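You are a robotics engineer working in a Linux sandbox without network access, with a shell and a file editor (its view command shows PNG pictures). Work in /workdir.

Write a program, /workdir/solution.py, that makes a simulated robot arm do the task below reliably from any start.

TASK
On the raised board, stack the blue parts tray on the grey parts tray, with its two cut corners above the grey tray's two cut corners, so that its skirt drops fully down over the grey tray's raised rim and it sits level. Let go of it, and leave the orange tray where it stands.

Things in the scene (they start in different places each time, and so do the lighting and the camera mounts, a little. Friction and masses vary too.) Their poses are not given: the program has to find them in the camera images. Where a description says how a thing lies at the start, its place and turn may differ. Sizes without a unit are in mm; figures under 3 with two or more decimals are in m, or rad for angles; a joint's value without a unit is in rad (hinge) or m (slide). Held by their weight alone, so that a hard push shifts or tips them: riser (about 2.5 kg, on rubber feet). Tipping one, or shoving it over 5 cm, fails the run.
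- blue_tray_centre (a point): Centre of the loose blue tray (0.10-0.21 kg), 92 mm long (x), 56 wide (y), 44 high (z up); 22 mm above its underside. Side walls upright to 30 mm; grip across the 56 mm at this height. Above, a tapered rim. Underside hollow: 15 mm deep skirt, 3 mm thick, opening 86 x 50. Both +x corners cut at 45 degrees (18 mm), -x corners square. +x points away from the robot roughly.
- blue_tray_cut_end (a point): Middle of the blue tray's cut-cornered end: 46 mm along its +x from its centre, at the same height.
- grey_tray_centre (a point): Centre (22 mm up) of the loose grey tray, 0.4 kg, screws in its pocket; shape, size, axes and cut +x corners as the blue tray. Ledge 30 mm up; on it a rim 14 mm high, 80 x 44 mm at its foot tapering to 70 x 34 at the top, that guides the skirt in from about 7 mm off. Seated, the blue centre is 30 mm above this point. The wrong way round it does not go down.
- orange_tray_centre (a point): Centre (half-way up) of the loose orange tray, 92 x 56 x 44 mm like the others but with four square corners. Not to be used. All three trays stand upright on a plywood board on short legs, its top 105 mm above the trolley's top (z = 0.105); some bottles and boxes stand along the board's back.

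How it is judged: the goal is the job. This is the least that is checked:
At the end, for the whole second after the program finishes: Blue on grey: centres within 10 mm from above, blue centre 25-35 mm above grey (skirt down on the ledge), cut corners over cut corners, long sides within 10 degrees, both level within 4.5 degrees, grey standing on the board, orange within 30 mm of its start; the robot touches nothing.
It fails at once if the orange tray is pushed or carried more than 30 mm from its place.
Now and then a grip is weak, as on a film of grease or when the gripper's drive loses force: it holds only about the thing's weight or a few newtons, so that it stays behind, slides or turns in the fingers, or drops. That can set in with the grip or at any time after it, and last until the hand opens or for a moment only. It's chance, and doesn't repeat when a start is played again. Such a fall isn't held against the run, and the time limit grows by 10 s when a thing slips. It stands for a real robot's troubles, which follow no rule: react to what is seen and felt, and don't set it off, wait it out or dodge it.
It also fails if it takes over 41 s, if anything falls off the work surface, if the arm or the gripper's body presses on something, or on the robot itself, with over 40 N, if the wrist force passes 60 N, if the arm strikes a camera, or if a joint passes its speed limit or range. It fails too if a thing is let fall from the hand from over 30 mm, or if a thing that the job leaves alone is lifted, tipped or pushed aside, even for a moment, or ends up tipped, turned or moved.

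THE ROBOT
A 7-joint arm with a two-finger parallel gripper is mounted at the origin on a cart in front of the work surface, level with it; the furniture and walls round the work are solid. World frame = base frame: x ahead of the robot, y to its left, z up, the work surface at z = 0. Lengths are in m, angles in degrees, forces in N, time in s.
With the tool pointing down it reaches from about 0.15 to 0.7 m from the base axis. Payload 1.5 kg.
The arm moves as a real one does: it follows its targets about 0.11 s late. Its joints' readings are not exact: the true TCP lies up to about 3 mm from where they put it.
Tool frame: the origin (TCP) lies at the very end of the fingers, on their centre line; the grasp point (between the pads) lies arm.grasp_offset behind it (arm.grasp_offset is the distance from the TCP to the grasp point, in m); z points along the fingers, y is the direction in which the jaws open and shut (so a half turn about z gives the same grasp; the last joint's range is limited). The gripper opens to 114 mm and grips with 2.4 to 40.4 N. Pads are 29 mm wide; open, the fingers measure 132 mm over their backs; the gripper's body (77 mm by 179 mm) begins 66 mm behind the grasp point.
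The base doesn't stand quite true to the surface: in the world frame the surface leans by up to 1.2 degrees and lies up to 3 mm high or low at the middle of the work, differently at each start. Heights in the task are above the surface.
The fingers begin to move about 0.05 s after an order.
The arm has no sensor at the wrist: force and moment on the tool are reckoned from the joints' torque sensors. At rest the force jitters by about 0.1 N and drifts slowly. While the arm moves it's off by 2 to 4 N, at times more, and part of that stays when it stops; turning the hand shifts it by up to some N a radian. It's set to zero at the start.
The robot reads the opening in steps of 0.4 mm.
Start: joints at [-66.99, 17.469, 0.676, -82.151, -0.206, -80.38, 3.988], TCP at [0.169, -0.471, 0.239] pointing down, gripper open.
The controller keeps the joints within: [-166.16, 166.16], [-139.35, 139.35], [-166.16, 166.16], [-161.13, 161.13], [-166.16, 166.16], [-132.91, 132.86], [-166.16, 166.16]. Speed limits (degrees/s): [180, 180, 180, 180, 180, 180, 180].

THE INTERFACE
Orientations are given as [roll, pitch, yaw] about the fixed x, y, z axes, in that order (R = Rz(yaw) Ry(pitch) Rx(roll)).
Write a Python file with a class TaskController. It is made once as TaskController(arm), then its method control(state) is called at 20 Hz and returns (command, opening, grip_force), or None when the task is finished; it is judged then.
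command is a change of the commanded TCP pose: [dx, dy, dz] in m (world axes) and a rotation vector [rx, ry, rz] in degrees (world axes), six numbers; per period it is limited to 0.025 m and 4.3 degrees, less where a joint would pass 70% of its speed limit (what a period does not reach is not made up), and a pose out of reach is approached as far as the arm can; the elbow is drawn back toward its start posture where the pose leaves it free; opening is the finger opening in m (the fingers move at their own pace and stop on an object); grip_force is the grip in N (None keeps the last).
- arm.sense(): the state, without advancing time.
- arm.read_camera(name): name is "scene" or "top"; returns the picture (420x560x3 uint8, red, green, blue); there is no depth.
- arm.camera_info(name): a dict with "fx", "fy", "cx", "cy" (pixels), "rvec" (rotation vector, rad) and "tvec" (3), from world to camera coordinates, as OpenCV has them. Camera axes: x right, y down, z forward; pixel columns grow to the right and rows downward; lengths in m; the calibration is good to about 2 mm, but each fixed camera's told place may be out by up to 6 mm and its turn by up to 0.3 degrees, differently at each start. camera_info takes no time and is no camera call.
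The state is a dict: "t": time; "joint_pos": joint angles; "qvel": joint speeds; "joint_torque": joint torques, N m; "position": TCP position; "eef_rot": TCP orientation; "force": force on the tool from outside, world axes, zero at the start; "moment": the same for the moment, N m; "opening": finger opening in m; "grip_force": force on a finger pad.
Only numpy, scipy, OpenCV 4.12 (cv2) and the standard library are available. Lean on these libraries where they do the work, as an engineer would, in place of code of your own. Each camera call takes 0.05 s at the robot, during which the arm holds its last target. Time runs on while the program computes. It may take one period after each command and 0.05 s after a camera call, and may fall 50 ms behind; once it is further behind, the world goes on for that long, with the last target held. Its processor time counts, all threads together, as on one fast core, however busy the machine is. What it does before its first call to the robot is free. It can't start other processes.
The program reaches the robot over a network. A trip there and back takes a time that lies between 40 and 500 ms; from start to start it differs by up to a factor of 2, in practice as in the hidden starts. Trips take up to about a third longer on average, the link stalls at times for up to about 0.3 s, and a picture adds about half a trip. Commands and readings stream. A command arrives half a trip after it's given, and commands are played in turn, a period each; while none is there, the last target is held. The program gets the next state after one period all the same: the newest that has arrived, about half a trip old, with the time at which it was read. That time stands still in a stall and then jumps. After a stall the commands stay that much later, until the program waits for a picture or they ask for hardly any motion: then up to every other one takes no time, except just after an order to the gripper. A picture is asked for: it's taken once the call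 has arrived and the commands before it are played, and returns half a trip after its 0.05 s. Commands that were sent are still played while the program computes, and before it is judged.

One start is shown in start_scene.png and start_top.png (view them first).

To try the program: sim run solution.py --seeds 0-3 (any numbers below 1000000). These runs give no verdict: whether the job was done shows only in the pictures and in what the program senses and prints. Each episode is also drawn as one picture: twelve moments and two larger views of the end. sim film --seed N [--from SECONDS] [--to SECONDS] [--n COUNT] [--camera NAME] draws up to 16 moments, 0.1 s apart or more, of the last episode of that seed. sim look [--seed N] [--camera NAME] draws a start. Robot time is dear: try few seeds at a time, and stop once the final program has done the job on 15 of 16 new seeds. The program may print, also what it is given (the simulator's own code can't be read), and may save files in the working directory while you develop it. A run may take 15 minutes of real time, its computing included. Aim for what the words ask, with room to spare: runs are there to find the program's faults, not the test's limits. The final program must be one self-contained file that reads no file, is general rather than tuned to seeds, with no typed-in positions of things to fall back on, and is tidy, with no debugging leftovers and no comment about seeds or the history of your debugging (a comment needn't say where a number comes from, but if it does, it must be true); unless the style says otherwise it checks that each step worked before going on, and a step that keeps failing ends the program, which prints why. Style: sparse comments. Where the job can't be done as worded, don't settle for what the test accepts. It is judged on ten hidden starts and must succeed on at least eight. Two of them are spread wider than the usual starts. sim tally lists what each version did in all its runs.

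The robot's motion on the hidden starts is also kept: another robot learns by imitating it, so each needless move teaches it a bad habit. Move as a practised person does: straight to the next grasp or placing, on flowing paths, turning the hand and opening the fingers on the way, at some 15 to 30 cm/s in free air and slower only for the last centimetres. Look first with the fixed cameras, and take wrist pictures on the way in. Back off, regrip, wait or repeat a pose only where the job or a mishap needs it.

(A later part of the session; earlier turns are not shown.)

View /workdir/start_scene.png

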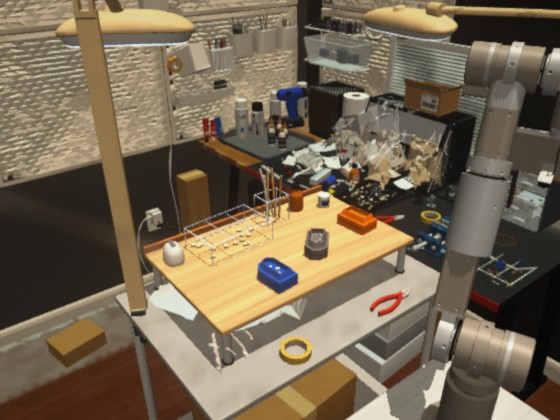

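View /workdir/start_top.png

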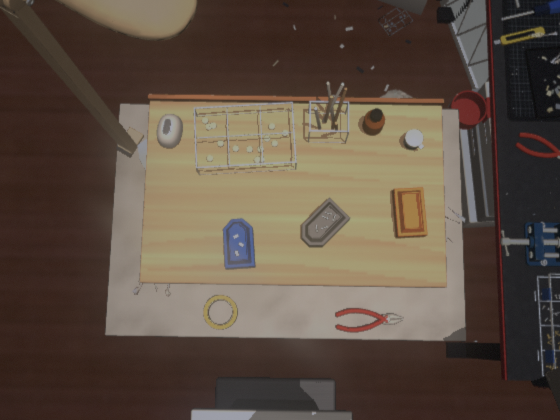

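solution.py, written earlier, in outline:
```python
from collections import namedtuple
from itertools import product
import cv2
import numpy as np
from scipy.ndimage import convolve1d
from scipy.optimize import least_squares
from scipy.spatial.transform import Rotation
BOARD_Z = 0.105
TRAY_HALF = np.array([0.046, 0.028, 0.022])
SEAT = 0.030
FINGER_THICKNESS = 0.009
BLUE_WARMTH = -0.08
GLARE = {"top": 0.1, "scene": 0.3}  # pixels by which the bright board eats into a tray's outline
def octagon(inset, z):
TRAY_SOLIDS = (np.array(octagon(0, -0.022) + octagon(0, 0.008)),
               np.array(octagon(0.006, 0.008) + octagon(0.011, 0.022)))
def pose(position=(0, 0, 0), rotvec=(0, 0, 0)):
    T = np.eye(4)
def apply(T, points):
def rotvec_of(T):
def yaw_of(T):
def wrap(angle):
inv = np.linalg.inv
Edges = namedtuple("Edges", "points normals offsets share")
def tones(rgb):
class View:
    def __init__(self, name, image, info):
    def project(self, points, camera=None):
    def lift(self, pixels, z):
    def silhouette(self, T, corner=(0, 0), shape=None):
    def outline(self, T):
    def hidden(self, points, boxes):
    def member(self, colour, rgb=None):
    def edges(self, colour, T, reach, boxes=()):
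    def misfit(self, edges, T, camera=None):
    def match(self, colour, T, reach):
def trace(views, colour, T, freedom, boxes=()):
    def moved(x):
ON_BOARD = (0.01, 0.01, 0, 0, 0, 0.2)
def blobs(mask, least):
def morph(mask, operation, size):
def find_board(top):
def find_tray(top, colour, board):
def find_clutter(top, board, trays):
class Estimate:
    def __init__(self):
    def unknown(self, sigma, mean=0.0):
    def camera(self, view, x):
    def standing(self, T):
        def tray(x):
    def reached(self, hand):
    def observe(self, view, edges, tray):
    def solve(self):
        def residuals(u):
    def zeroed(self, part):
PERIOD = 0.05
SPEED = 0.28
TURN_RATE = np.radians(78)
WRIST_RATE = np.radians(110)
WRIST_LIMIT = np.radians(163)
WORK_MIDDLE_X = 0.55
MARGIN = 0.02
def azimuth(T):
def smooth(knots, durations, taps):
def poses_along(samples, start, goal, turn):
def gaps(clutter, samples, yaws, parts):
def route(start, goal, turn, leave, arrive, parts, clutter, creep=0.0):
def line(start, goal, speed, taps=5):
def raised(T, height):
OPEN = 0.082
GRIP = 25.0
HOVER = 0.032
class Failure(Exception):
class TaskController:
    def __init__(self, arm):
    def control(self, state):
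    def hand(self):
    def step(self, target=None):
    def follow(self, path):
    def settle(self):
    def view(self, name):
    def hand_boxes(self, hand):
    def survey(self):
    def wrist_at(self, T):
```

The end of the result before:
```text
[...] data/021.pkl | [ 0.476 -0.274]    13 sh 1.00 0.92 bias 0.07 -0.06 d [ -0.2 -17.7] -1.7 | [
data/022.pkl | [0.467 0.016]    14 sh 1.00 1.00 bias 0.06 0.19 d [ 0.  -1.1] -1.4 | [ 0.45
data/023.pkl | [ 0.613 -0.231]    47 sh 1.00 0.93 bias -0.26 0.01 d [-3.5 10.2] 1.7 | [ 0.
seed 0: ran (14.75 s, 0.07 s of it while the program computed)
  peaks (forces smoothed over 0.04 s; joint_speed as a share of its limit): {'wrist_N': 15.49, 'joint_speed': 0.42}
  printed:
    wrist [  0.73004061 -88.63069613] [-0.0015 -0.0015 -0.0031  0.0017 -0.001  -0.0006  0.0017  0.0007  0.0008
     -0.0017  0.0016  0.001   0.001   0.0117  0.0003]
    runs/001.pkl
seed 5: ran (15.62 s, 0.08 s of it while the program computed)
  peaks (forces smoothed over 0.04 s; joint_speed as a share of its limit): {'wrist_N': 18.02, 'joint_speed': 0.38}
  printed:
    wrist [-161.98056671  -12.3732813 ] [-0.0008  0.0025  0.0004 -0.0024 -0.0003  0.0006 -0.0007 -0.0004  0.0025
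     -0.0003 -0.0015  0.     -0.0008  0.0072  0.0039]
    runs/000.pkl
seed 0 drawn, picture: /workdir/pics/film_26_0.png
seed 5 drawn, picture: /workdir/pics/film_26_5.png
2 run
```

View /workdir/pics/film_26_5.png

```bash
cd /workdir; cat > show.py <<'E'
import pickle,sys,numpy as np,cv2
from solution import *
np.set_printoptions(precision=1,suppress=True,linewidth=200)
def steps(k,a=0,b=99,n=1):
    L=pickle.load(open('runs/%03d.pkl'%k,'rb'))
    for st,T,o in L['steps'][::n]:
        if a<=st['t']<=b:
            H=pose(st['position'],Rotation.from_euler('xyz',st['eef_rot'],degrees=True).as_rotvec())
            print('%.2f'%st['t'],T[:3,3]*1e3,(H-T)[:3,3]*1e3,np.degrees(rotvec_of(H@inv(T))),'F',st['force'],'op %.1f %.1f'%(st['opening']*1e3,st['grip_force']),'q7 %.0f'%st['joint_pos'][6])
def pics(ks,skip=2):
    rows=[]
    for k in ks:
        L=pickle.load(open('runs/%03d.pkl'%k,'rb'));r=[]
        for n,i,info,st in L['pics'][skip:skip+6]:
            c=View(n,i,info).project(st['position'][None]*[1,1,0]+[0,0,.16])[0]
            r.append(cv2.resize(cv2.getRectSubPix(i,(100,120),tuple(c.round())),None,fx=3.3,fy=3.3,interpolation=cv2.INTER_CUBIC))
        r+=[r[0]*0]*(6-len(r));rows.append(np.hstack(r))
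    cv2.imwrite('a.png',np.vstack(rows)[...,::-1])
E
python3 -c "
from show import *
steps(1,0,3.5,4);steps(1,3.5,6);steps(1,6,9,3);steps(1,9);pics([0,1])"
```

View /workdir/a.png

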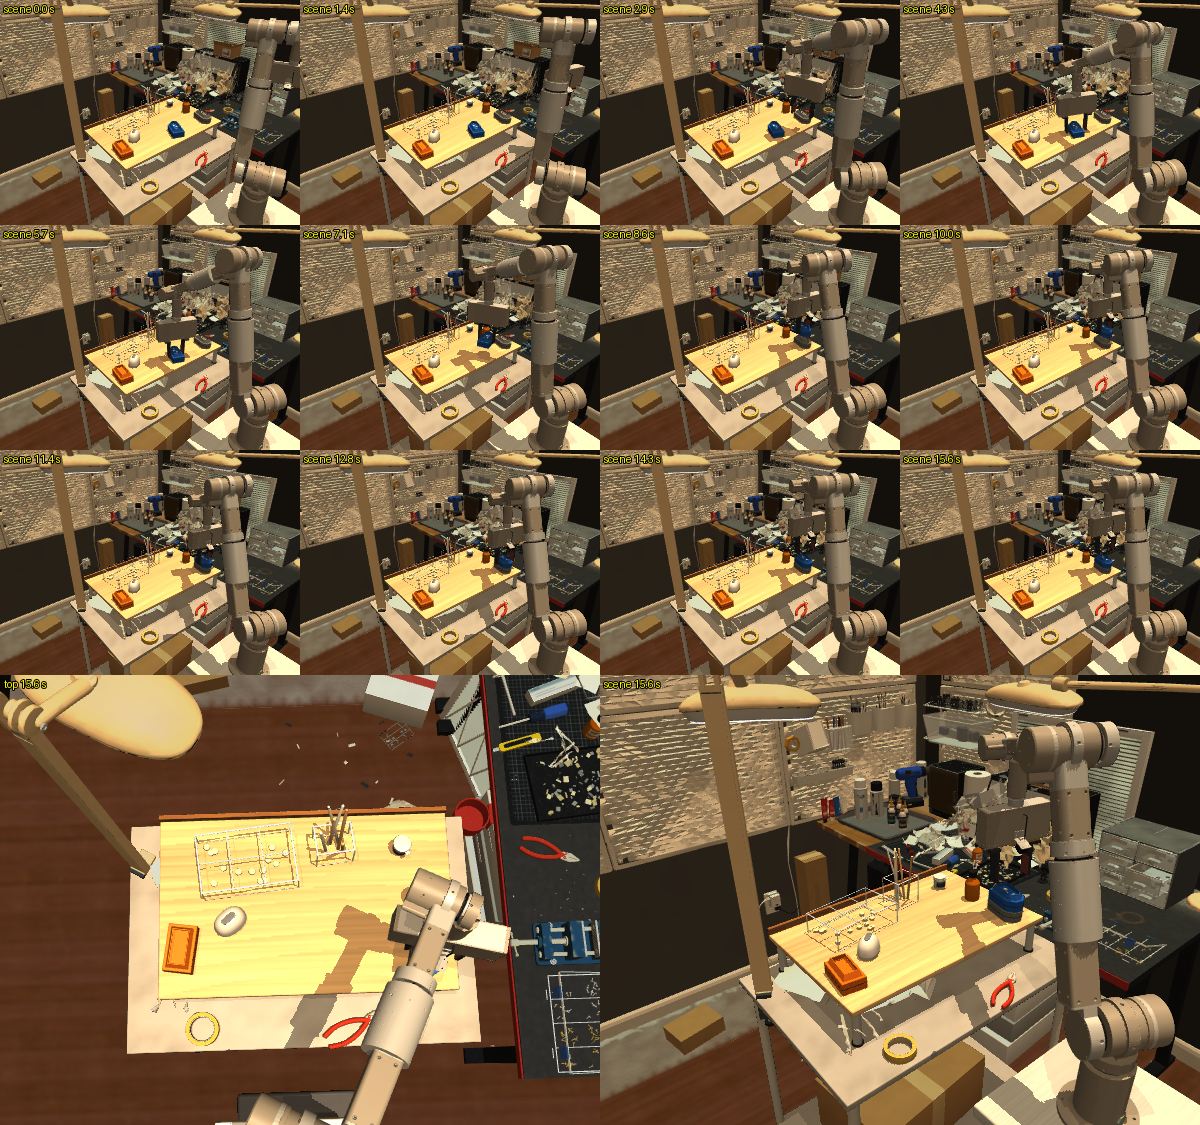

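```text
0.00 [ 171.5 -468.1  236.5] [-0.1 -0.2  0. ] [ 0.  0. -0.] F [0. 0. 0.] op 114.2 0.0 q7 4
0.53 [ 180.5 -452.2  235. ] [ -8.9 -15.9   1.8] [-0.  -0.  -2.3] F [-0.7 -1.4 -0.6] op 108.2 0.0 q7 4
0.72 [ 205.9 -407.7  231. ] [-34.2 -48.6   5.9] [-0.3  0.4 -7.6] F [-2. -1. -1.] op 86.4 0.0 q7 4
0.92 [ 233.5 -359.2  226.7] [-32.4 -55.    6.9] [-0.2  0.1 -8.3] F [-2.  -1.1 -0.7] op 82.1 0.0 q7 3
1.12 [ 261.2 -310.7  222.4] [-30.6 -52.7   7.1] [-0.3  0.  -7.9] F [-2.8 -0.3 -0.3] op 82.1 0.0 q7 2
1.32 [ 288.8 -262.2  218. ] [-31.  -52.8   7.3] [-0.3  0.  -7.8] F [-4.5 -1.1  0.1] op 82.1 0.0 q7 2
1.52 [ 316.5 -213.7  213.7] [-31.2 -52.9   7.3] [-0.4 -0.  -7.8] F [-5.4 -1.4  0.5] op 82.1 0.0 q7 3
1.73 [ 344.1 -165.1  209.3] [-31.4 -52.9   7.4] [-0.4 -0.1 -7.8] F [-6.3 -0.7 -1.4] op 82.1 0.0 q7 4
1.93 [ 371.7 -116.6  205. ] [-31.5 -52.9   7.4] [-0.4 -0.1 -7.8] F [-5.9 -1.6 -1.7] op 82.1 0.0 q7 6
2.12 [399.4 -68.1 200.6] [-32.8 -52.3   8.3] [-0.4 -0.3 -7.8] F [-8.4 -2.3 -2. ] op 82.1 0.0 q7 7
2.32 [427.  -19.6 196.3] [-37.1 -54.3   7.4] [-0.4  0.1 -8.1] F [-8.3 -3.6 -0.7] op 82.1 0.0 q7 9
2.52 [454.7  28.9 191.9] [-35.5 -52.8   7.4] [-0.4 -0.1 -7.8] F [-9.2 -3.9  0.5] op 82.1 0.0 q7 10
2.73 [482.3  77.4 187.6] [-34.7 -54.2   7.6] [-0.4 -0.3 -8. ] F [-10.1  -5.1  -1.1] op 82.1 0.0 q7 10
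2.92 [507.7 121.9 180.8] [-32.4 -52.3  10.2] [-0.4 -0.3 -7.7] F [-9.6 -5.6 -1.5] op 82.1 0.0 q7 11
3.12 [516.7 137.7 156.5] [-15.9 -22.3  27.6] [-0.3 -0.4 -3.4] F [-10.   -7.1  -1.3] op 82.1 0.0 q7 10
3.33 [516.8 137.9 129.2] [-3.7 -0.9 33.5] [-0.  -0.6 -0.4] F [-9.6 -5.3  0.4] op 82.1 0.0 q7 9
3.52 [516.8 137.9 118.4] [-1.9 -4.1 17.3] [-0.2 -0.5 -0.6] F [-10.1  -4.7  -0.1] op 82.1 0.0 q7 9
3.57 [516.8 137.9 117.6] [-1.8 -4.6 14. ] [-0.2 -0.5 -0.6] F [-10.7  -6.    0.1] op 82.1 0.0 q7 9
3.62 [516.8 137.9 117.3] [-1.8 -4.7 10.4] [-0.3 -0.5 -0.6] F [-10.2  -7.1  -1.4] op 82.1 0.0 q7 9
3.67 [516.8 137.9 117.2] [-2.  -4.3  7.1] [-0.2 -0.4 -0.5] F [-10.5  -5.5  -0.3] op 82.1 0.0 q7 9
3.73 [516.8 137.9 117.2] [-2.2 -3.7  5.2] [-0.2 -0.4 -0.5] F [-10.1  -6.3  -0.8] op 82.1 0.0 q7 9
3.77 [516.8 137.9 117.2] [-2.5 -2.8  4. ] [-0.2 -0.4 -0.4] F [-10.   -6.8  -0.3] op 82.1 0.0 q7 8
3.83 [516.8 137.9 117.2] [-2.7 -1.7  3.2] [-0.2 -0.4 -0.2] F [-9.7 -7.1 -0.1] op 82.1 0.0 q7 8
3.88 [516.8 137.9 117.2] [-3.4 -0.5  2.5] [-0.2 -0.3 -0.1] F [-10.5  -6.5  -0.2] op 82.1 0.0 q7 8
3.92 [516.8 137.9 117.2] [-3.8 -0.3  2. ] [-0.2 -0.3 -0. ] F [-10.3  -6.1   0. ] op 82.1 0.0 q7 8
3.98 [516.8 137.9 117.2] [-4.2 -1.2  1.5] [-0.3 -0.2 -0.1] F [-10.1  -5.8  -0.1] op 82.1 0.0 q7 8
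4.03 [516.8 137.9 117.2] [-4.6 -2.4  1.1] [-0.3 -0.1 -0.2] F [-10.1  -4.6   0.2] op 82.1 0.0 q7 8
4.08 [516.8 137.9 117.2] [-4.9 -2.8  0.8] [-0.3 -0.1 -0.2] F [-10.4  -4.4  -0. ] op 82.1 0.0 q7 8
4.12 [516.8 137.9 117.2] [-4.7 -2.7  0.8] [-0.3 -0.1 -0.2] F [-10.   -4.9   0.1] op 82.1 0.0 q7 7
4.17 [516.8 137.9 117.2] [-4.3 -2.4  1. ] [-0.3 -0.1 -0.2] F [-10.4  -4.   -0.2] op 82.1 0.0 q7 7
4.22 [516.8 137.9 117.2] [-3.9 -2.4  1.3] [-0.3 -0.2 -0.2] F [-9.6 -4.5 -0.3] op 82.1 0.0 q7 7
4.28 [516.8 137.9 117.2] [-3.6 -2.5  1.4] [-0.3 -0.2 -0.2] F [-9.7 -4.7 -0.6] op 82.1 0.0 q7 7
4.32 [516.8 137.9 117.2] [-3.5 -2.5  1.6] [-0.3 -0.2 -0.3] F [-9.9 -4.6 -1.2] op 82.1 0.0 q7 7
4.37 [516.8 137.9 117.2] [-3.3 -2.5  1.7] [-0.2 -0.2 -0.3] F [-10.4  -5.1  -1.7] op 82.1 0.0 q7 7
4.42 [516.8 137.9 117.2] [-3.1 -2.5  1.8] [-0.2 -0.3 -0.3] F [-10.4  -5.   -1.7] op 82.1 0.0 q7 7
4.47 [516.8 137.9 117.2] [-3.1 -2.5  1.8] [-0.2 -0.3 -0.3] F [-10.3  -5.2  -1.7] op 82.1 0.0 q7 7
4.53 [516.8 137.9 117.2] [-3.  -2.5  1.9] [-0.2 -0.3 -0.3] F [-10.4  -5.2  -1.2] op 82.1 0.0 q7 6
4.58 [516.8 137.9 117.2] [-2.9 -2.5  1.9] [-0.2 -0.3 -0.3] F [-10.4  -5.3  -1.5] op 82.1 0.0 q7 6
4.62 [516.8 137.9 117.2] [-2.9 -2.5  1.9] [-0.2 -0.3 -0.3] F [-10.7  -5.4  -1.3] op 82.1 0.0 q7 6
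4.67 [516.8 137.9 117.2] [-2.9 -2.5  2. ] [-0.2 -0.3 -0.3] F [-10.7  -5.1  -1.5] op 82.1 0.0 q7 6
4.72 [516.8 137.9 117.2] [-2.9 -2.5  2. ] [-0.2 -0.3 -0.3] F [-10.5  -5.2  -1.4] op 82.1 0.0 q7 6
4.78 [516.8 137.9 117.2] [-2.8 -2.5  2. ] [-0.2 -0.3 -0.3] F [-10.7  -5.5  -1.3] op 82.1 0.0 q7 6
4.83 [516.8 137.9 117.2] [-2.8 -2.4  2. ] [-0.2 -0.3 -0.3] F [-10.7  -5.3  -1.4] op 82.1 0.0 q7 6
4.88 [516.8 137.9 117.2] [-2.8 -2.4  2. ] [-0.2 -0.3 -0.3] F [-10.7  -5.5  -1.5] op 82.1 0.0 q7 6
4.92 [516.8 137.9 117.2] [-2.8 -2.3  2. ] [-0.2 -0.3 -0.3] F [-10.6  -5.3  -1.6] op 80.3 0.0 q7 6
4.97 [516.8 137.9 117.2] [-2.9 -2.1  2. ] [-0.2 -0.3 -0.2] F [-10.9  -5.6  -2. ] op 75.7 0.0 q7 6
5.03 [516.8 137.9 117.2] [-2.9 -1.8  2. ] [-0.2 -0.3 -0.2] F [-11.1  -5.7  -1.5] op 70.7 0.0 q7 5
5.08 [516.8 137.9 117.2] [-3.  -1.2  2. ] [-0.2 -0.3 -0.2] F [-10.4  -6.7  -0.9] op 65.3 0.0 q7 5
5.12 [516.8 137.9 117.2] [-3.2 -0.4  2. ] [-0.1 -0.3 -0.1] F [-10.8  -6.5  -1.3] op 59.6 0.1 q7 5
5.17 [516.8 137.9 117.4] [-3.4  0.5  1.8] [-0.1 -0.2 -0.1] F [-11.6  -6.7  -0.4] op 56.0 25.0 q7 5
5.37 [516.8 137.9 118.2] [-3.  -1.2  1. ] [-0.2 -0.3 -0.2] F [-10.6  -5.2  -0.6] op 56.0 25.0 q7 5
5.42 [516.8 137.9 120.4] [-2.9 -1.5 -1.2] [-0.2 -0.3 -0.2] F [-10.8  -5.2  -0.8] op 56.0 25.0 q7 5
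5.47 [516.8 137.9 124.4] [-2.9 -1.8 -5.2] [-0.2 -0.3 -0.2] F [-10.7  -5.2  -1. ] op 56.0 25.0 q7 5
5.52 [516.8 137.9 130.4] [ -2.8  -2.3 -11.1] [-0.2 -0.3 -0.2] F [-10.2  -6.2  -2.7] op 56.0 25.0 q7 5
5.57 [516.8 137.9 138.2] [ -3.1  -2.9 -18.4] [-0.3 -0.2 -0.3] F [-10.3  -6.   -2.9] op 56.0 25.0 q7 5
5.62 [516.8 137.9 147.4] [ -3.6  -3.1 -26.3] [-0.3 -0.  -0.3] F [-11.1  -5.6  -3. ] op 56.0 25.0 q7 5
5.66 [516.7 137.7 157. ] [ -3.8  -2.9 -34.1] [-0.3  0.1 -0.3] F [-9.9 -6.2 -4.2] op 56.0 25.0 q7 5
5.71 [516.3 136.8 166.3] [ -3.4  -1.8 -38.9] [-0.3  0.2 -0.3] F [-8.8 -6.7 -4.8] op 56.0 25.0 q7 4
5.77 [515.3 134.2 174.3] [ -2.2   0.8 -38.6] [-0.3  0.2 -0.3] F [-11.2  -5.   -3.9] op 56.0 25.0 q7 4
5.82 [513.4 129.5 180.6] [  0.1   5.6 -36.3] [-0.3  0.1 -0.3] F [-10.7  -5.   -3.7] op 56.0 25.0 q7 4
5.87 [510.5 122.2 184.9] [  3.2  12.8 -31.4] [-0.3  0.1 -0.3] F [-9.  -5.4 -2.4] op 56.0 25.0 q7 4
5.92 [506.7 112.5 187.4] [  6.9  21.7 -24.8] [-0.2 -0.  -0.2] F [-9.6 -7.2 -3.2] op 56.0 25.0 q7 4
5.97 [502.1 101.  188.4] [ 10.6  31.6 -17.7] [-0.2 -0.1 -0.1] F [-9.8 -5.3 -1.8] op 56.0 25.0 q7 3
6.02 [497.1  88.4 188.6] [ 13.7  40.8 -11.3] [-0.1 -0.1 -0. ] F [-10.  -3.  -3.] op 56.0 25.0 q7 3
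6.17 [481.6  49.5 188.3] [20.8 53.2  1.7] [-0.1 -0.5  0. ] F [-8.5 -4.2 -1.2] op 56.0 25.0 q7 -0
6.32 [466.1  10.4 187.9] [21.3 53.6  3.3] [-0.2 -0.4 -0.1] F [-9.9 -4.2 -1.4] op 56.0 25.0 q7 -5
6.47 [450.7 -28.6 187.5] [21.4 53.2  3.5] [-0.2 -0.4 -0. ] F [-10.6  -4.6  -1.9] op 56.0 25.0 q7 -10
6.61 [442.5 -65.7 187.1] [15.  53.3  3.7] [-0.2 -0.4 -1.4] F [-10.   -4.6  -2.8] op 56.0 25.0 q7 -15
6.77 [457.1 -97.  186.7] [-14.8  44.    3.9] [-0.2  0.1 -7.1] F [-12.   -5.8  -3.5] op 56.0 25.0 q7 -22
6.91 [ 485.7 -124.6  186.3] [-41.8  38.9   4.1] [ -0.2   0.1 -12.6] F [-12.6  -5.2  -1.7] op 56.0 25.0 q7 -30
7.06 [ 515.5 -152.   185.9] [-48.5  35.9   4.7] [ -0.1  -0.  -14.3] F [-12.2  -6.1  -1.6] op 56.0 25.0 q7 -40
7.21 [ 545.2 -179.4  185.6] [-48.8  37.    4.8] [ -0.1  -0.  -14.3] F [-11.3  -8.2  -3.1] op 56.0 25.0 q7 -52
7.37 [ 574.4 -206.2  184.8] [-46.1  36.3   5.2] [ -0.1  -0.1 -13.1] F [-10.5  -9.1  -1.6] op 56.0 25.0 q7 -63
7.52 [ 595.2 -225.3  180.3] [-37.1  28.1   9.2] [ -0.1  -0.1 -10.2] F [ -9.5 -10.5  -2. ] op 56.0 25.0 q7 -74
7.67 [ 600.7 -230.5  175.5] [-16.6   8.6  10.8] [-0.1 -0.5 -4.3] F [ -8.7 -10.7  -1.9] op 56.0 25.0 q7 -82
7.82 [ 600.8 -230.6  174.8] [-7.7 -5.9  5.8] [-0.2 -0.4 -1.1] F [ -8.5 -13.7  -1.6] op 56.0 25.0 q7 -86
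7.97 [ 600.8 -230.6  174.8] [-3.9 -3.6  3.4] [ 0.  -0.4 -0.3] F [ -9.3 -14.6  -2.1] op 56.0 25.0 q7 -86
8.11 [ 600.8 -230.6  174.8] [-2.1 -0.4  2.9] [ 0.1 -0.4  0.1] F [ -7.5 -13.   -1.9] op 56.0 25.0 q7 -87
8.27 [ 600.8 -230.6  174.8] [-2.6 -1.3  2.5] [ 0.1 -0.4 -0.1] F [ -8.6 -12.8  -1.4] op 56.0 25.0 q7 -87
8.42 [ 600.8 -230.6  174.8] [-2.8 -2.   2.2] [ 0.1 -0.3 -0.2] F [ -8.9 -13.   -0.9] op 56.0 25.0 q7 -87
8.57 [ 600.8 -230.6  174.8] [-2.8 -2.3  2.1] [ 0.1 -0.3 -0.2] F [ -8.4 -12.6  -0.8] op 56.0 25.0 q7 -87
8.72 [ 600.8 -230.6  174.8] [-2.8 -2.4  2. ] [ 0.1 -0.3 -0.3] F [ -8.5 -12.9  -0.9] op 56.0 25.0 q7 -87
9.15 [ 600.8 -230.6  174.2] [-2.8 -2.4  2.7] [ 0.1 -0.3 -0.3] F [ -8.7 -13.   -1. ] op 56.0 25.0 q7 -87
9.20 [ 600.8 -230.6  173.2] [-2.8 -2.4  3.7] [ 0.1 -0.3 -0.3] F [ -8.7 -12.9  -1. ] op 56.0 25.0 q7 -87
9.25 [ 600.8 -230.6  171.8] [-2.8 -2.4  5. ] [ 0.1 -0.4 -0.3] F [ -8.8 -12.9  -0.8] op 56.0 25.0 q7 -87
9.30 [ 600.8 -230.6  170.3] [-2.7 -2.5  6.5] [ 0.1 -0.4 -0.3] F [ -8.6 -12.9  -0.6] op 56.0 25.0 q7 -87
9.35 [ 600.8 -230.6  168.8] [-2.5 -2.6  7.8] [ 0.1 -0.4 -0.3] F [ -7.9 -12.7  -1. ] op 56.0 25.0 q7 -87
9.40 [ 600.8 -230.6  167.3] [-2.2 -2.7  9. ] [ 0.1 -0.4 -0.3] F [ -8.5 -12.7  -1.5] op 56.0 25.0 q7 -87
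9.45 [ 600.8 -230.6  165.8] [-1.8 -2.9 10. ] [ 0.1 -0.5 -0.3] F [ -9.1 -12.8  -1.2] op 56.0 25.0 q7 -87
9.45 [ 600.8 -230.6  164.3] [-1.8 -2.9 11.5] [ 0.1 -0.5 -0.3] F [ -9.1 -12.8  -1.2] op 56.0 25.0 q7 -87
9.55 [ 600.8 -230.6  162.8] [-1.4 -3.  10.1] [ 0.  -0.6 -0.3] F [ -8.5 -13.4  -1.5] op 56.0 25.0 q7 -87
9.60 [ 600.8 -230.6  161.3] [-1.7 -2.8 10. ] [ 0.1 -0.5 -0.3] F [ -8.9 -13.7  -1. ] op 56.0 25.0 q7 -87
9.65 [ 600.8 -230.6  159.8] [-2.  -2.7 10.3] [ 0.1 -0.5 -0.3] F [ -9.  -14.5  -0.6] op 56.0 25.0 q7 -87
9.70 [ 600.8 -230.6  158.3] [-2.3 -2.6 10.4] [ 0.1 -0.4 -0.3] F [ -8.4 -14.7  -1.1] op 56.0 25.0 q7 -87
9.75 [ 600.8 -230.6  156.8] [-2.5 -2.6 10.4] [ 0.1 -0.4 -0.3] F [ -8.4 -14.7  -1.2] op 56.0 25.0 q7 -87
9.80 [ 600.8 -230.6  155.3] [-2.5 -2.5 10.2] [ 0.1 -0.4 -0.3] F [ -7.9 -14.   -0.7] op 56.0 25.0 q7 -87
9.85 [ 600.8 -230.6  153.8] [-2.6 -2.5 10.1] [ 0.1 -0.4 -0.3] F [ -7.4 -13.5   0.2] op 56.0 25.0 q7 -87
9.90 [ 600.8 -230.6  152.3] [-2.7 -2.4 10. ] [ 0.1 -0.4 -0.3] F [ -8.4 -13.8   0.4] op 56.0 25.0 q7 -87
9.95 [ 600.8 -230.6  150.8] [-2.7 -2.4 10. ] [ 0.1 -0.4 -0.3] F [ -8.2 -14.2   0.5] op 56.0 25.0 q7 -87
9.99 [ 600.8 -230.6  149.3] [-2.7 -2.4 10.2] [ 0.1 -0.3 -0.3] F [ -9.1 -14.7  -0.2] op 56.0 25.0 q7 -87
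10.05 [ 600.8 -230.6  147.8] [-2.8 -2.4  9.9] [ 0.1 -0.3 -0.3] F [ -9.4 -12.8  -0.7] op 56.0 25.0 q7 -87
10.10 [ 600.8 -230.6  146.3] [-2.8 -2.4  9.9] [ 0.1 -0.3 -0.3] F [ -8.2 -12.4   0.5] op 56.0 25.0 q7 -87
10.14 [ 600.8 -230.6  144.8] [-2.8 -2.4 10.1] [ 0.1 -0.3 -0.3] F [ -7.7 -12.   -0.3] op 56.0 25.0 q7 -87
10.20 [ 600.8 -230.6  143.3] [-2.8 -2.4  9.9] [ 0.1 -0.3 -0.3] F [ -8.2 -13.2  -1.2] op 56.0 25.0 q7 -87
10.25 [ 600.8 -230.6  141.8] [-2.8 -2.4  9.8] [ 0.1 -0.3 -0.3] F [ -8.  -13.4  -0.9] op 56.0 25.0 q7 -87
10.30 [ 600.8 -230.6  140.3] [-2.8 -2.4  9.8] [ 0.1 -0.3 -0.3] F [ -7.5 -13.7  -0.7] op 56.0 25.0 q7 -87
10.35 [ 600.8 -230.6  138.9] [-2.8 -2.4  9.8] [ 0.1 -0.3 -0.3] F [ -8.4 -13.8  -0.4] op 56.0 25.0 q7 -87
10.40 [ 600.8 -230.6  137.8] [-2.8 -2.4  9.4] [ 0.1 -0.3 -0.3] F [ -8.1 -12.6  -0.7] op 56.0 25.0 q7 -87
10.45 [ 600.8 -230.6  137.1] [-2.8 -2.4  8.5] [ 0.1 -0.3 -0.3] F [ -8.3 -12.1  -1.3] op 56.0 25.0 q7 -87
10.50 [ 600.8 -230.6  136.9] [-2.8 -2.4  8.5] [ 0.1 -0.4 -0.3] F [ -8.3 -11.3   2.8] op 56.0 25.0 q7 -87
10.54 [ 600.8 -230.6  136.8] [-2.8 -2.4  8.4] [ 0.  -0.4 -0.3] F [ -9.1 -10.9   6. ] op 56.0 25.0 q7 -87
10.59 [ 600.8 -230.6  136.8] [-2.8 -2.4  8.3] [ 0.  -0.4 -0.3] F [ -9.9 -10.3  10.5] op 56.0 25.0 q7 -87
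10.65 [ 600.8 -230.6  136.8] [-2.8 -2.4  8.3] [ 0.  -0.4 -0.3] F [-10.6 -10.1  13.6] op 56.0 25.0 q7 -87
10.70 [ 600.8 -230.6  136.8] [-2.8 -2.4  8.2] [-0.  -0.5 -0.3] F [-10.9  -9.9  14.8] op 56.0 25.0 q7 -87
10.74 [ 600.8 -230.6  136.8] [-2.8 -2.4  8.2] [-0.  -0.5 -0.3] F [-11.3  -9.9  15.4] op 56.0 25.0 q7 -87
10.80 [ 600.8 -230.6  136.8] [-2.8 -2.4  8.2] [-0.  -0.5 -0.3] F [-11.5  -9.7  15.4] op 56.0 25.0 q7 -87
10.84 [ 600.8 -230.6  136.8] [-2.8 -2.4  8.2] [-0.  -0.5 -0.3] F [-11.4  -9.7  15.6] op 56.0 25.0 q7 -87
10.90 [ 600.8 -230.6  136.8] [-2.8 -2.4  8.2] [-0.  -0.5 -0.3] F [-11.4  -9.7  15.7] op 56.0 25.0 q7 -87
10.95 [ 600.8 -230.6  136.8] [-2.8 -2.4  8.2] [-0.  -0.5 -0.3] F [-11.4  -9.8  15.4] op 56.0 25.0 q7 -87
11.00 [ 600.8 -230.6  136.8] [-2.8 -2.4  8.2] [-0.  -0.5 -0.3] F [-11.1  -9.8  15.1] op 56.0 25.0 q7 -87
11.23 [ 600.8 -230.6  136.8] [-2.8 -2.4  8.2] [-0.  -0.5 -0.3] F [-11.1  -9.9  14.8] op 56.0 25.0 q7 -87
11.29 [ 600.8 -230.6  136.8] [-2.8 -2.4  8.2] [-0.  -0.5 -0.3] F [-11.4 -10.1  14.7] op 56.0 25.0 q7 -87
11.34 [ 600.8 -230.6  136.8] [-1.6 -2.9  6.1] [-0.1 -0.7 -0.3] F [ -9.4 -11.9   0.5] op 57.8 0.2 q7 -87
11.38 [ 600.8 -230.6  136.8] [-0.6 -3.   3.5] [-0.  -0.8 -0.3] F [ -8.  -12.6  -0.1] op 61.4 0.0 q7 -87
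11.43 [ 600.8 -230.6  136.8] [-2.3 -2.4  2.7] [ 0.1 -0.4 -0.3] F [ -7.7 -12.7  -0.6] op 66.4 0.0 q7 -87
11.49 [ 600.8 -230.6  136.8] [-3.5 -1.9  2.1] [ 0.1 -0.2 -0.3] F [ -8.6 -12.7  -1.1] op 72.8 0.0 q7 -87
11.54 [ 600.8 -230.6  136.8] [-2.8 -2.5  1.9] [ 0.1 -0.4 -0.3] F [ -7.7 -12.4  -0.4] op 78.2 0.0 q7 -87
11.59 [ 600.8 -230.6  137.7] [-2.2 -2.8  1. ] [ 0.1 -0.5 -0.3] F [ -8.  -12.1  -0.1] op 80.7 0.0 q7 -87
11.64 [ 600.8 -230.6  141. ] [-2.  -2.9 -2.4] [ 0.  -0.5 -0.3] F [ -8.8 -12.3  -0. ] op 81.4 0.0 q7 -87
11.69 [ 600.8 -230.6  147.7] [-2.1 -2.8 -9.1] [ 0.1 -0.5 -0.3] F [ -8.3 -12.4  -0. ] op 81.8 0.0 q7 -88
11.74 [ 600.8 -230.6  156.8] [ -2.6  -2.6 -18.3] [ 0.1 -0.4 -0.3] F [ -7.6 -13.   -0.4] op 82.1 0.0 q7 -88
11.79 [ 600.8 -230.6  166.8] [ -3.7  -2.2 -28.2] [ 0.2 -0.2 -0.3] F [ -6.8 -12.8  -1.6] op 82.1 0.0 q7 -88
11.84 [ 600.8 -230.6  176.8] [ -5.4  -1.5 -36.8] [ 0.3  0.2 -0.3] F [ -7.3 -13.7  -2.9] op 82.1 0.0 q7 -88
11.89 [ 600.8 -230.6  186.8] [ -6.8  -1.5 -42.5] [ 0.4  0.6 -0.3] F [ -6.5 -13.1  -2.8] op 82.1 0.0 q7 -88
11.94 [ 600.8 -230.6  196. ] [ -7.   -2.1 -44.7] [ 0.4  0.6 -0.4] F [ -8.  -13.   -2.8] op 82.1 0.0 q7 -88
11.99 [ 600.8 -230.6  202.7] [ -6.1  -2.3 -42.3] [ 0.4  0.5 -0.4] F [ -8.3 -13.2  -2.9] op 82.1 0.0 q7 -88
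12.03 [ 600.8 -230.6  206. ] [ -5.   -2.4 -37.5] [ 0.3  0.4 -0.3] F [ -8.3 -12.7  -2.8] op 82.1 0.0 q7 -88
12.09 [ 600.8 -230.6  206.8] [ -3.6  -2.1 -26.8] [ 0.3  0.2 -0.3] F [ -7.6 -12.8  -0.9] op 82.1 0.0 q7 -88
12.14 [ 600.8 -230.6  206.8] [ -3.6  -2.  -17.9] [ 0.3  0.2 -0.2] F [ -8.1 -13.5  -1.7] op 82.1 0.0 q7 -88
12.19 [ 600.8 -230.6  206.8] [ -3.3  -2.3 -10.9] [ 0.2  0.1 -0.2] F [ -8.  -13.   -2.2] op 82.1 0.0 q7 -88
12.24 [ 600.8 -230.6  206.8] [-3.  -2.1 -6.4] [ 0.2  0.  -0.2] F [ -8.8 -12.5  -0.3] op 82.1 0.0 q7 -88
12.29 [ 600.8 -230.6  206.8] [-3.  -1.8 -3.8] [ 0.2 -0.  -0.2] F [ -9.5 -11.9  -1.3] op 82.1 0.0 q7 -87
12.33 [ 600.8 -230.6  206.8] [-3.  -1.7 -2.6] [ 0.2 -0.  -0.2] F [ -9.1 -11.8  -0.8] op 82.1 0.0 q7 -87
12.39 [ 600.8 -230.6  206.8] [-3.1 -1.6 -1.7] [ 0.2 -0.  -0.2] F [ -9.6 -12.5  -1.1] op 82.1 0.0 q7 -87
12.44 [ 600.8 -230.6  206.8] [-3.  -1.5 -1. ] [ 0.2 -0.1 -0.2] F [ -9.  -11.9  -1.8] op 82.1 0.0 q7 -87
12.49 [ 600.8 -230.6  206.8] [-3.  -1.7 -0.4] [ 0.2 -0.1 -0.2] F [ -7.8 -12.4  -1.3] op 82.1 0.0 q7 -87
12.54 [ 600.8 -230.6  206.8] [-3.  -1.9  0.2] [ 0.2 -0.2 -0.2] F [ -8.  -12.5  -1.7] op 82.1 0.0 q7 -87
12.59 [ 600.8 -230.6  206.8] [-2.9 -2.   0.6] [ 0.1 -0.2 -0.2] F [ -8.  -11.9  -1.7] op 82.1 0.0 q7 -87
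12.63 [ 600.8 -230.6  206.8] [-2.9 -2.1  1. ] [ 0.1 -0.2 -0.2] F [ -8.2 -12.1  -1.6] op 82.1 0.0 q7 -87
12.69 [ 600.8 -230.6  206.8] [-2.9 -2.2  1.3] [ 0.1 -0.3 -0.2] F [ -8.1 -12.2  -1.9] op 82.1 0.0 q7 -87
12.74 [ 600.8 -230.6  206.8] [-2.8 -2.2  1.5] [ 0.1 -0.3 -0.3] F [ -7.8 -12.   -1.7] op 82.1 0.0 q7 -87
12.79 [ 600.8 -230.6  206.8] [-2.8 -2.2  1.7] [ 0.1 -0.3 -0.3] F [ -7.5 -11.6  -2. ] op 82.1 0.0 q7 -87
12.84 [ 600.8 -230.6  206.8] [-2.7 -2.2  1.8] [ 0.1 -0.3 -0.3] F [ -7.4 -11.9  -1.7] op 82.1 0.0 q7 -87
12.89 [ 600.8 -230.6  206.8] [-2.7 -2.2  1.9] [ 0.1 -0.3 -0.3] F [ -7.6 -12.1  -1.7] op 82.1 0.0 q7 -87
12.94 [ 600.8 -230.6  206.8] [-2.7 -2.2  1.9] [ 0.1 -0.3 -0.3] F [ -7.6 -12.3  -1.7] op 82.1 0.0 q7 -87
12.98 [ 600.8 -230.6  206.8] [-2.7 -2.2  2. ] [ 0.1 -0.3 -0.3] F [ -7.5 -12.3  -1.6] op 82.1 0.0 q7 -87
13.04 [ 600.8 -230.6  206.8] [-2.6 -2.1  2. ] [ 0.1 -0.4 -0.3] F [ -7.4 -12.4  -1.5] op 82.1 0.0 q7 -87
13.09 [ 600.8 -230.6  206.8] [-2.6 -2.   2. ] [ 0.1 -0.4 -0.3] F [ -7.3 -12.2  -1.5] op 82.1 0.0 q7 -87
13.14 [ 600.8 -230.6  206.8] [-2.7 -2.2  2. ] [ 0.1 -0.4 -0.3] F [ -7.2 -12.6  -1.4] op 82.1 0.0 q7 -87
```

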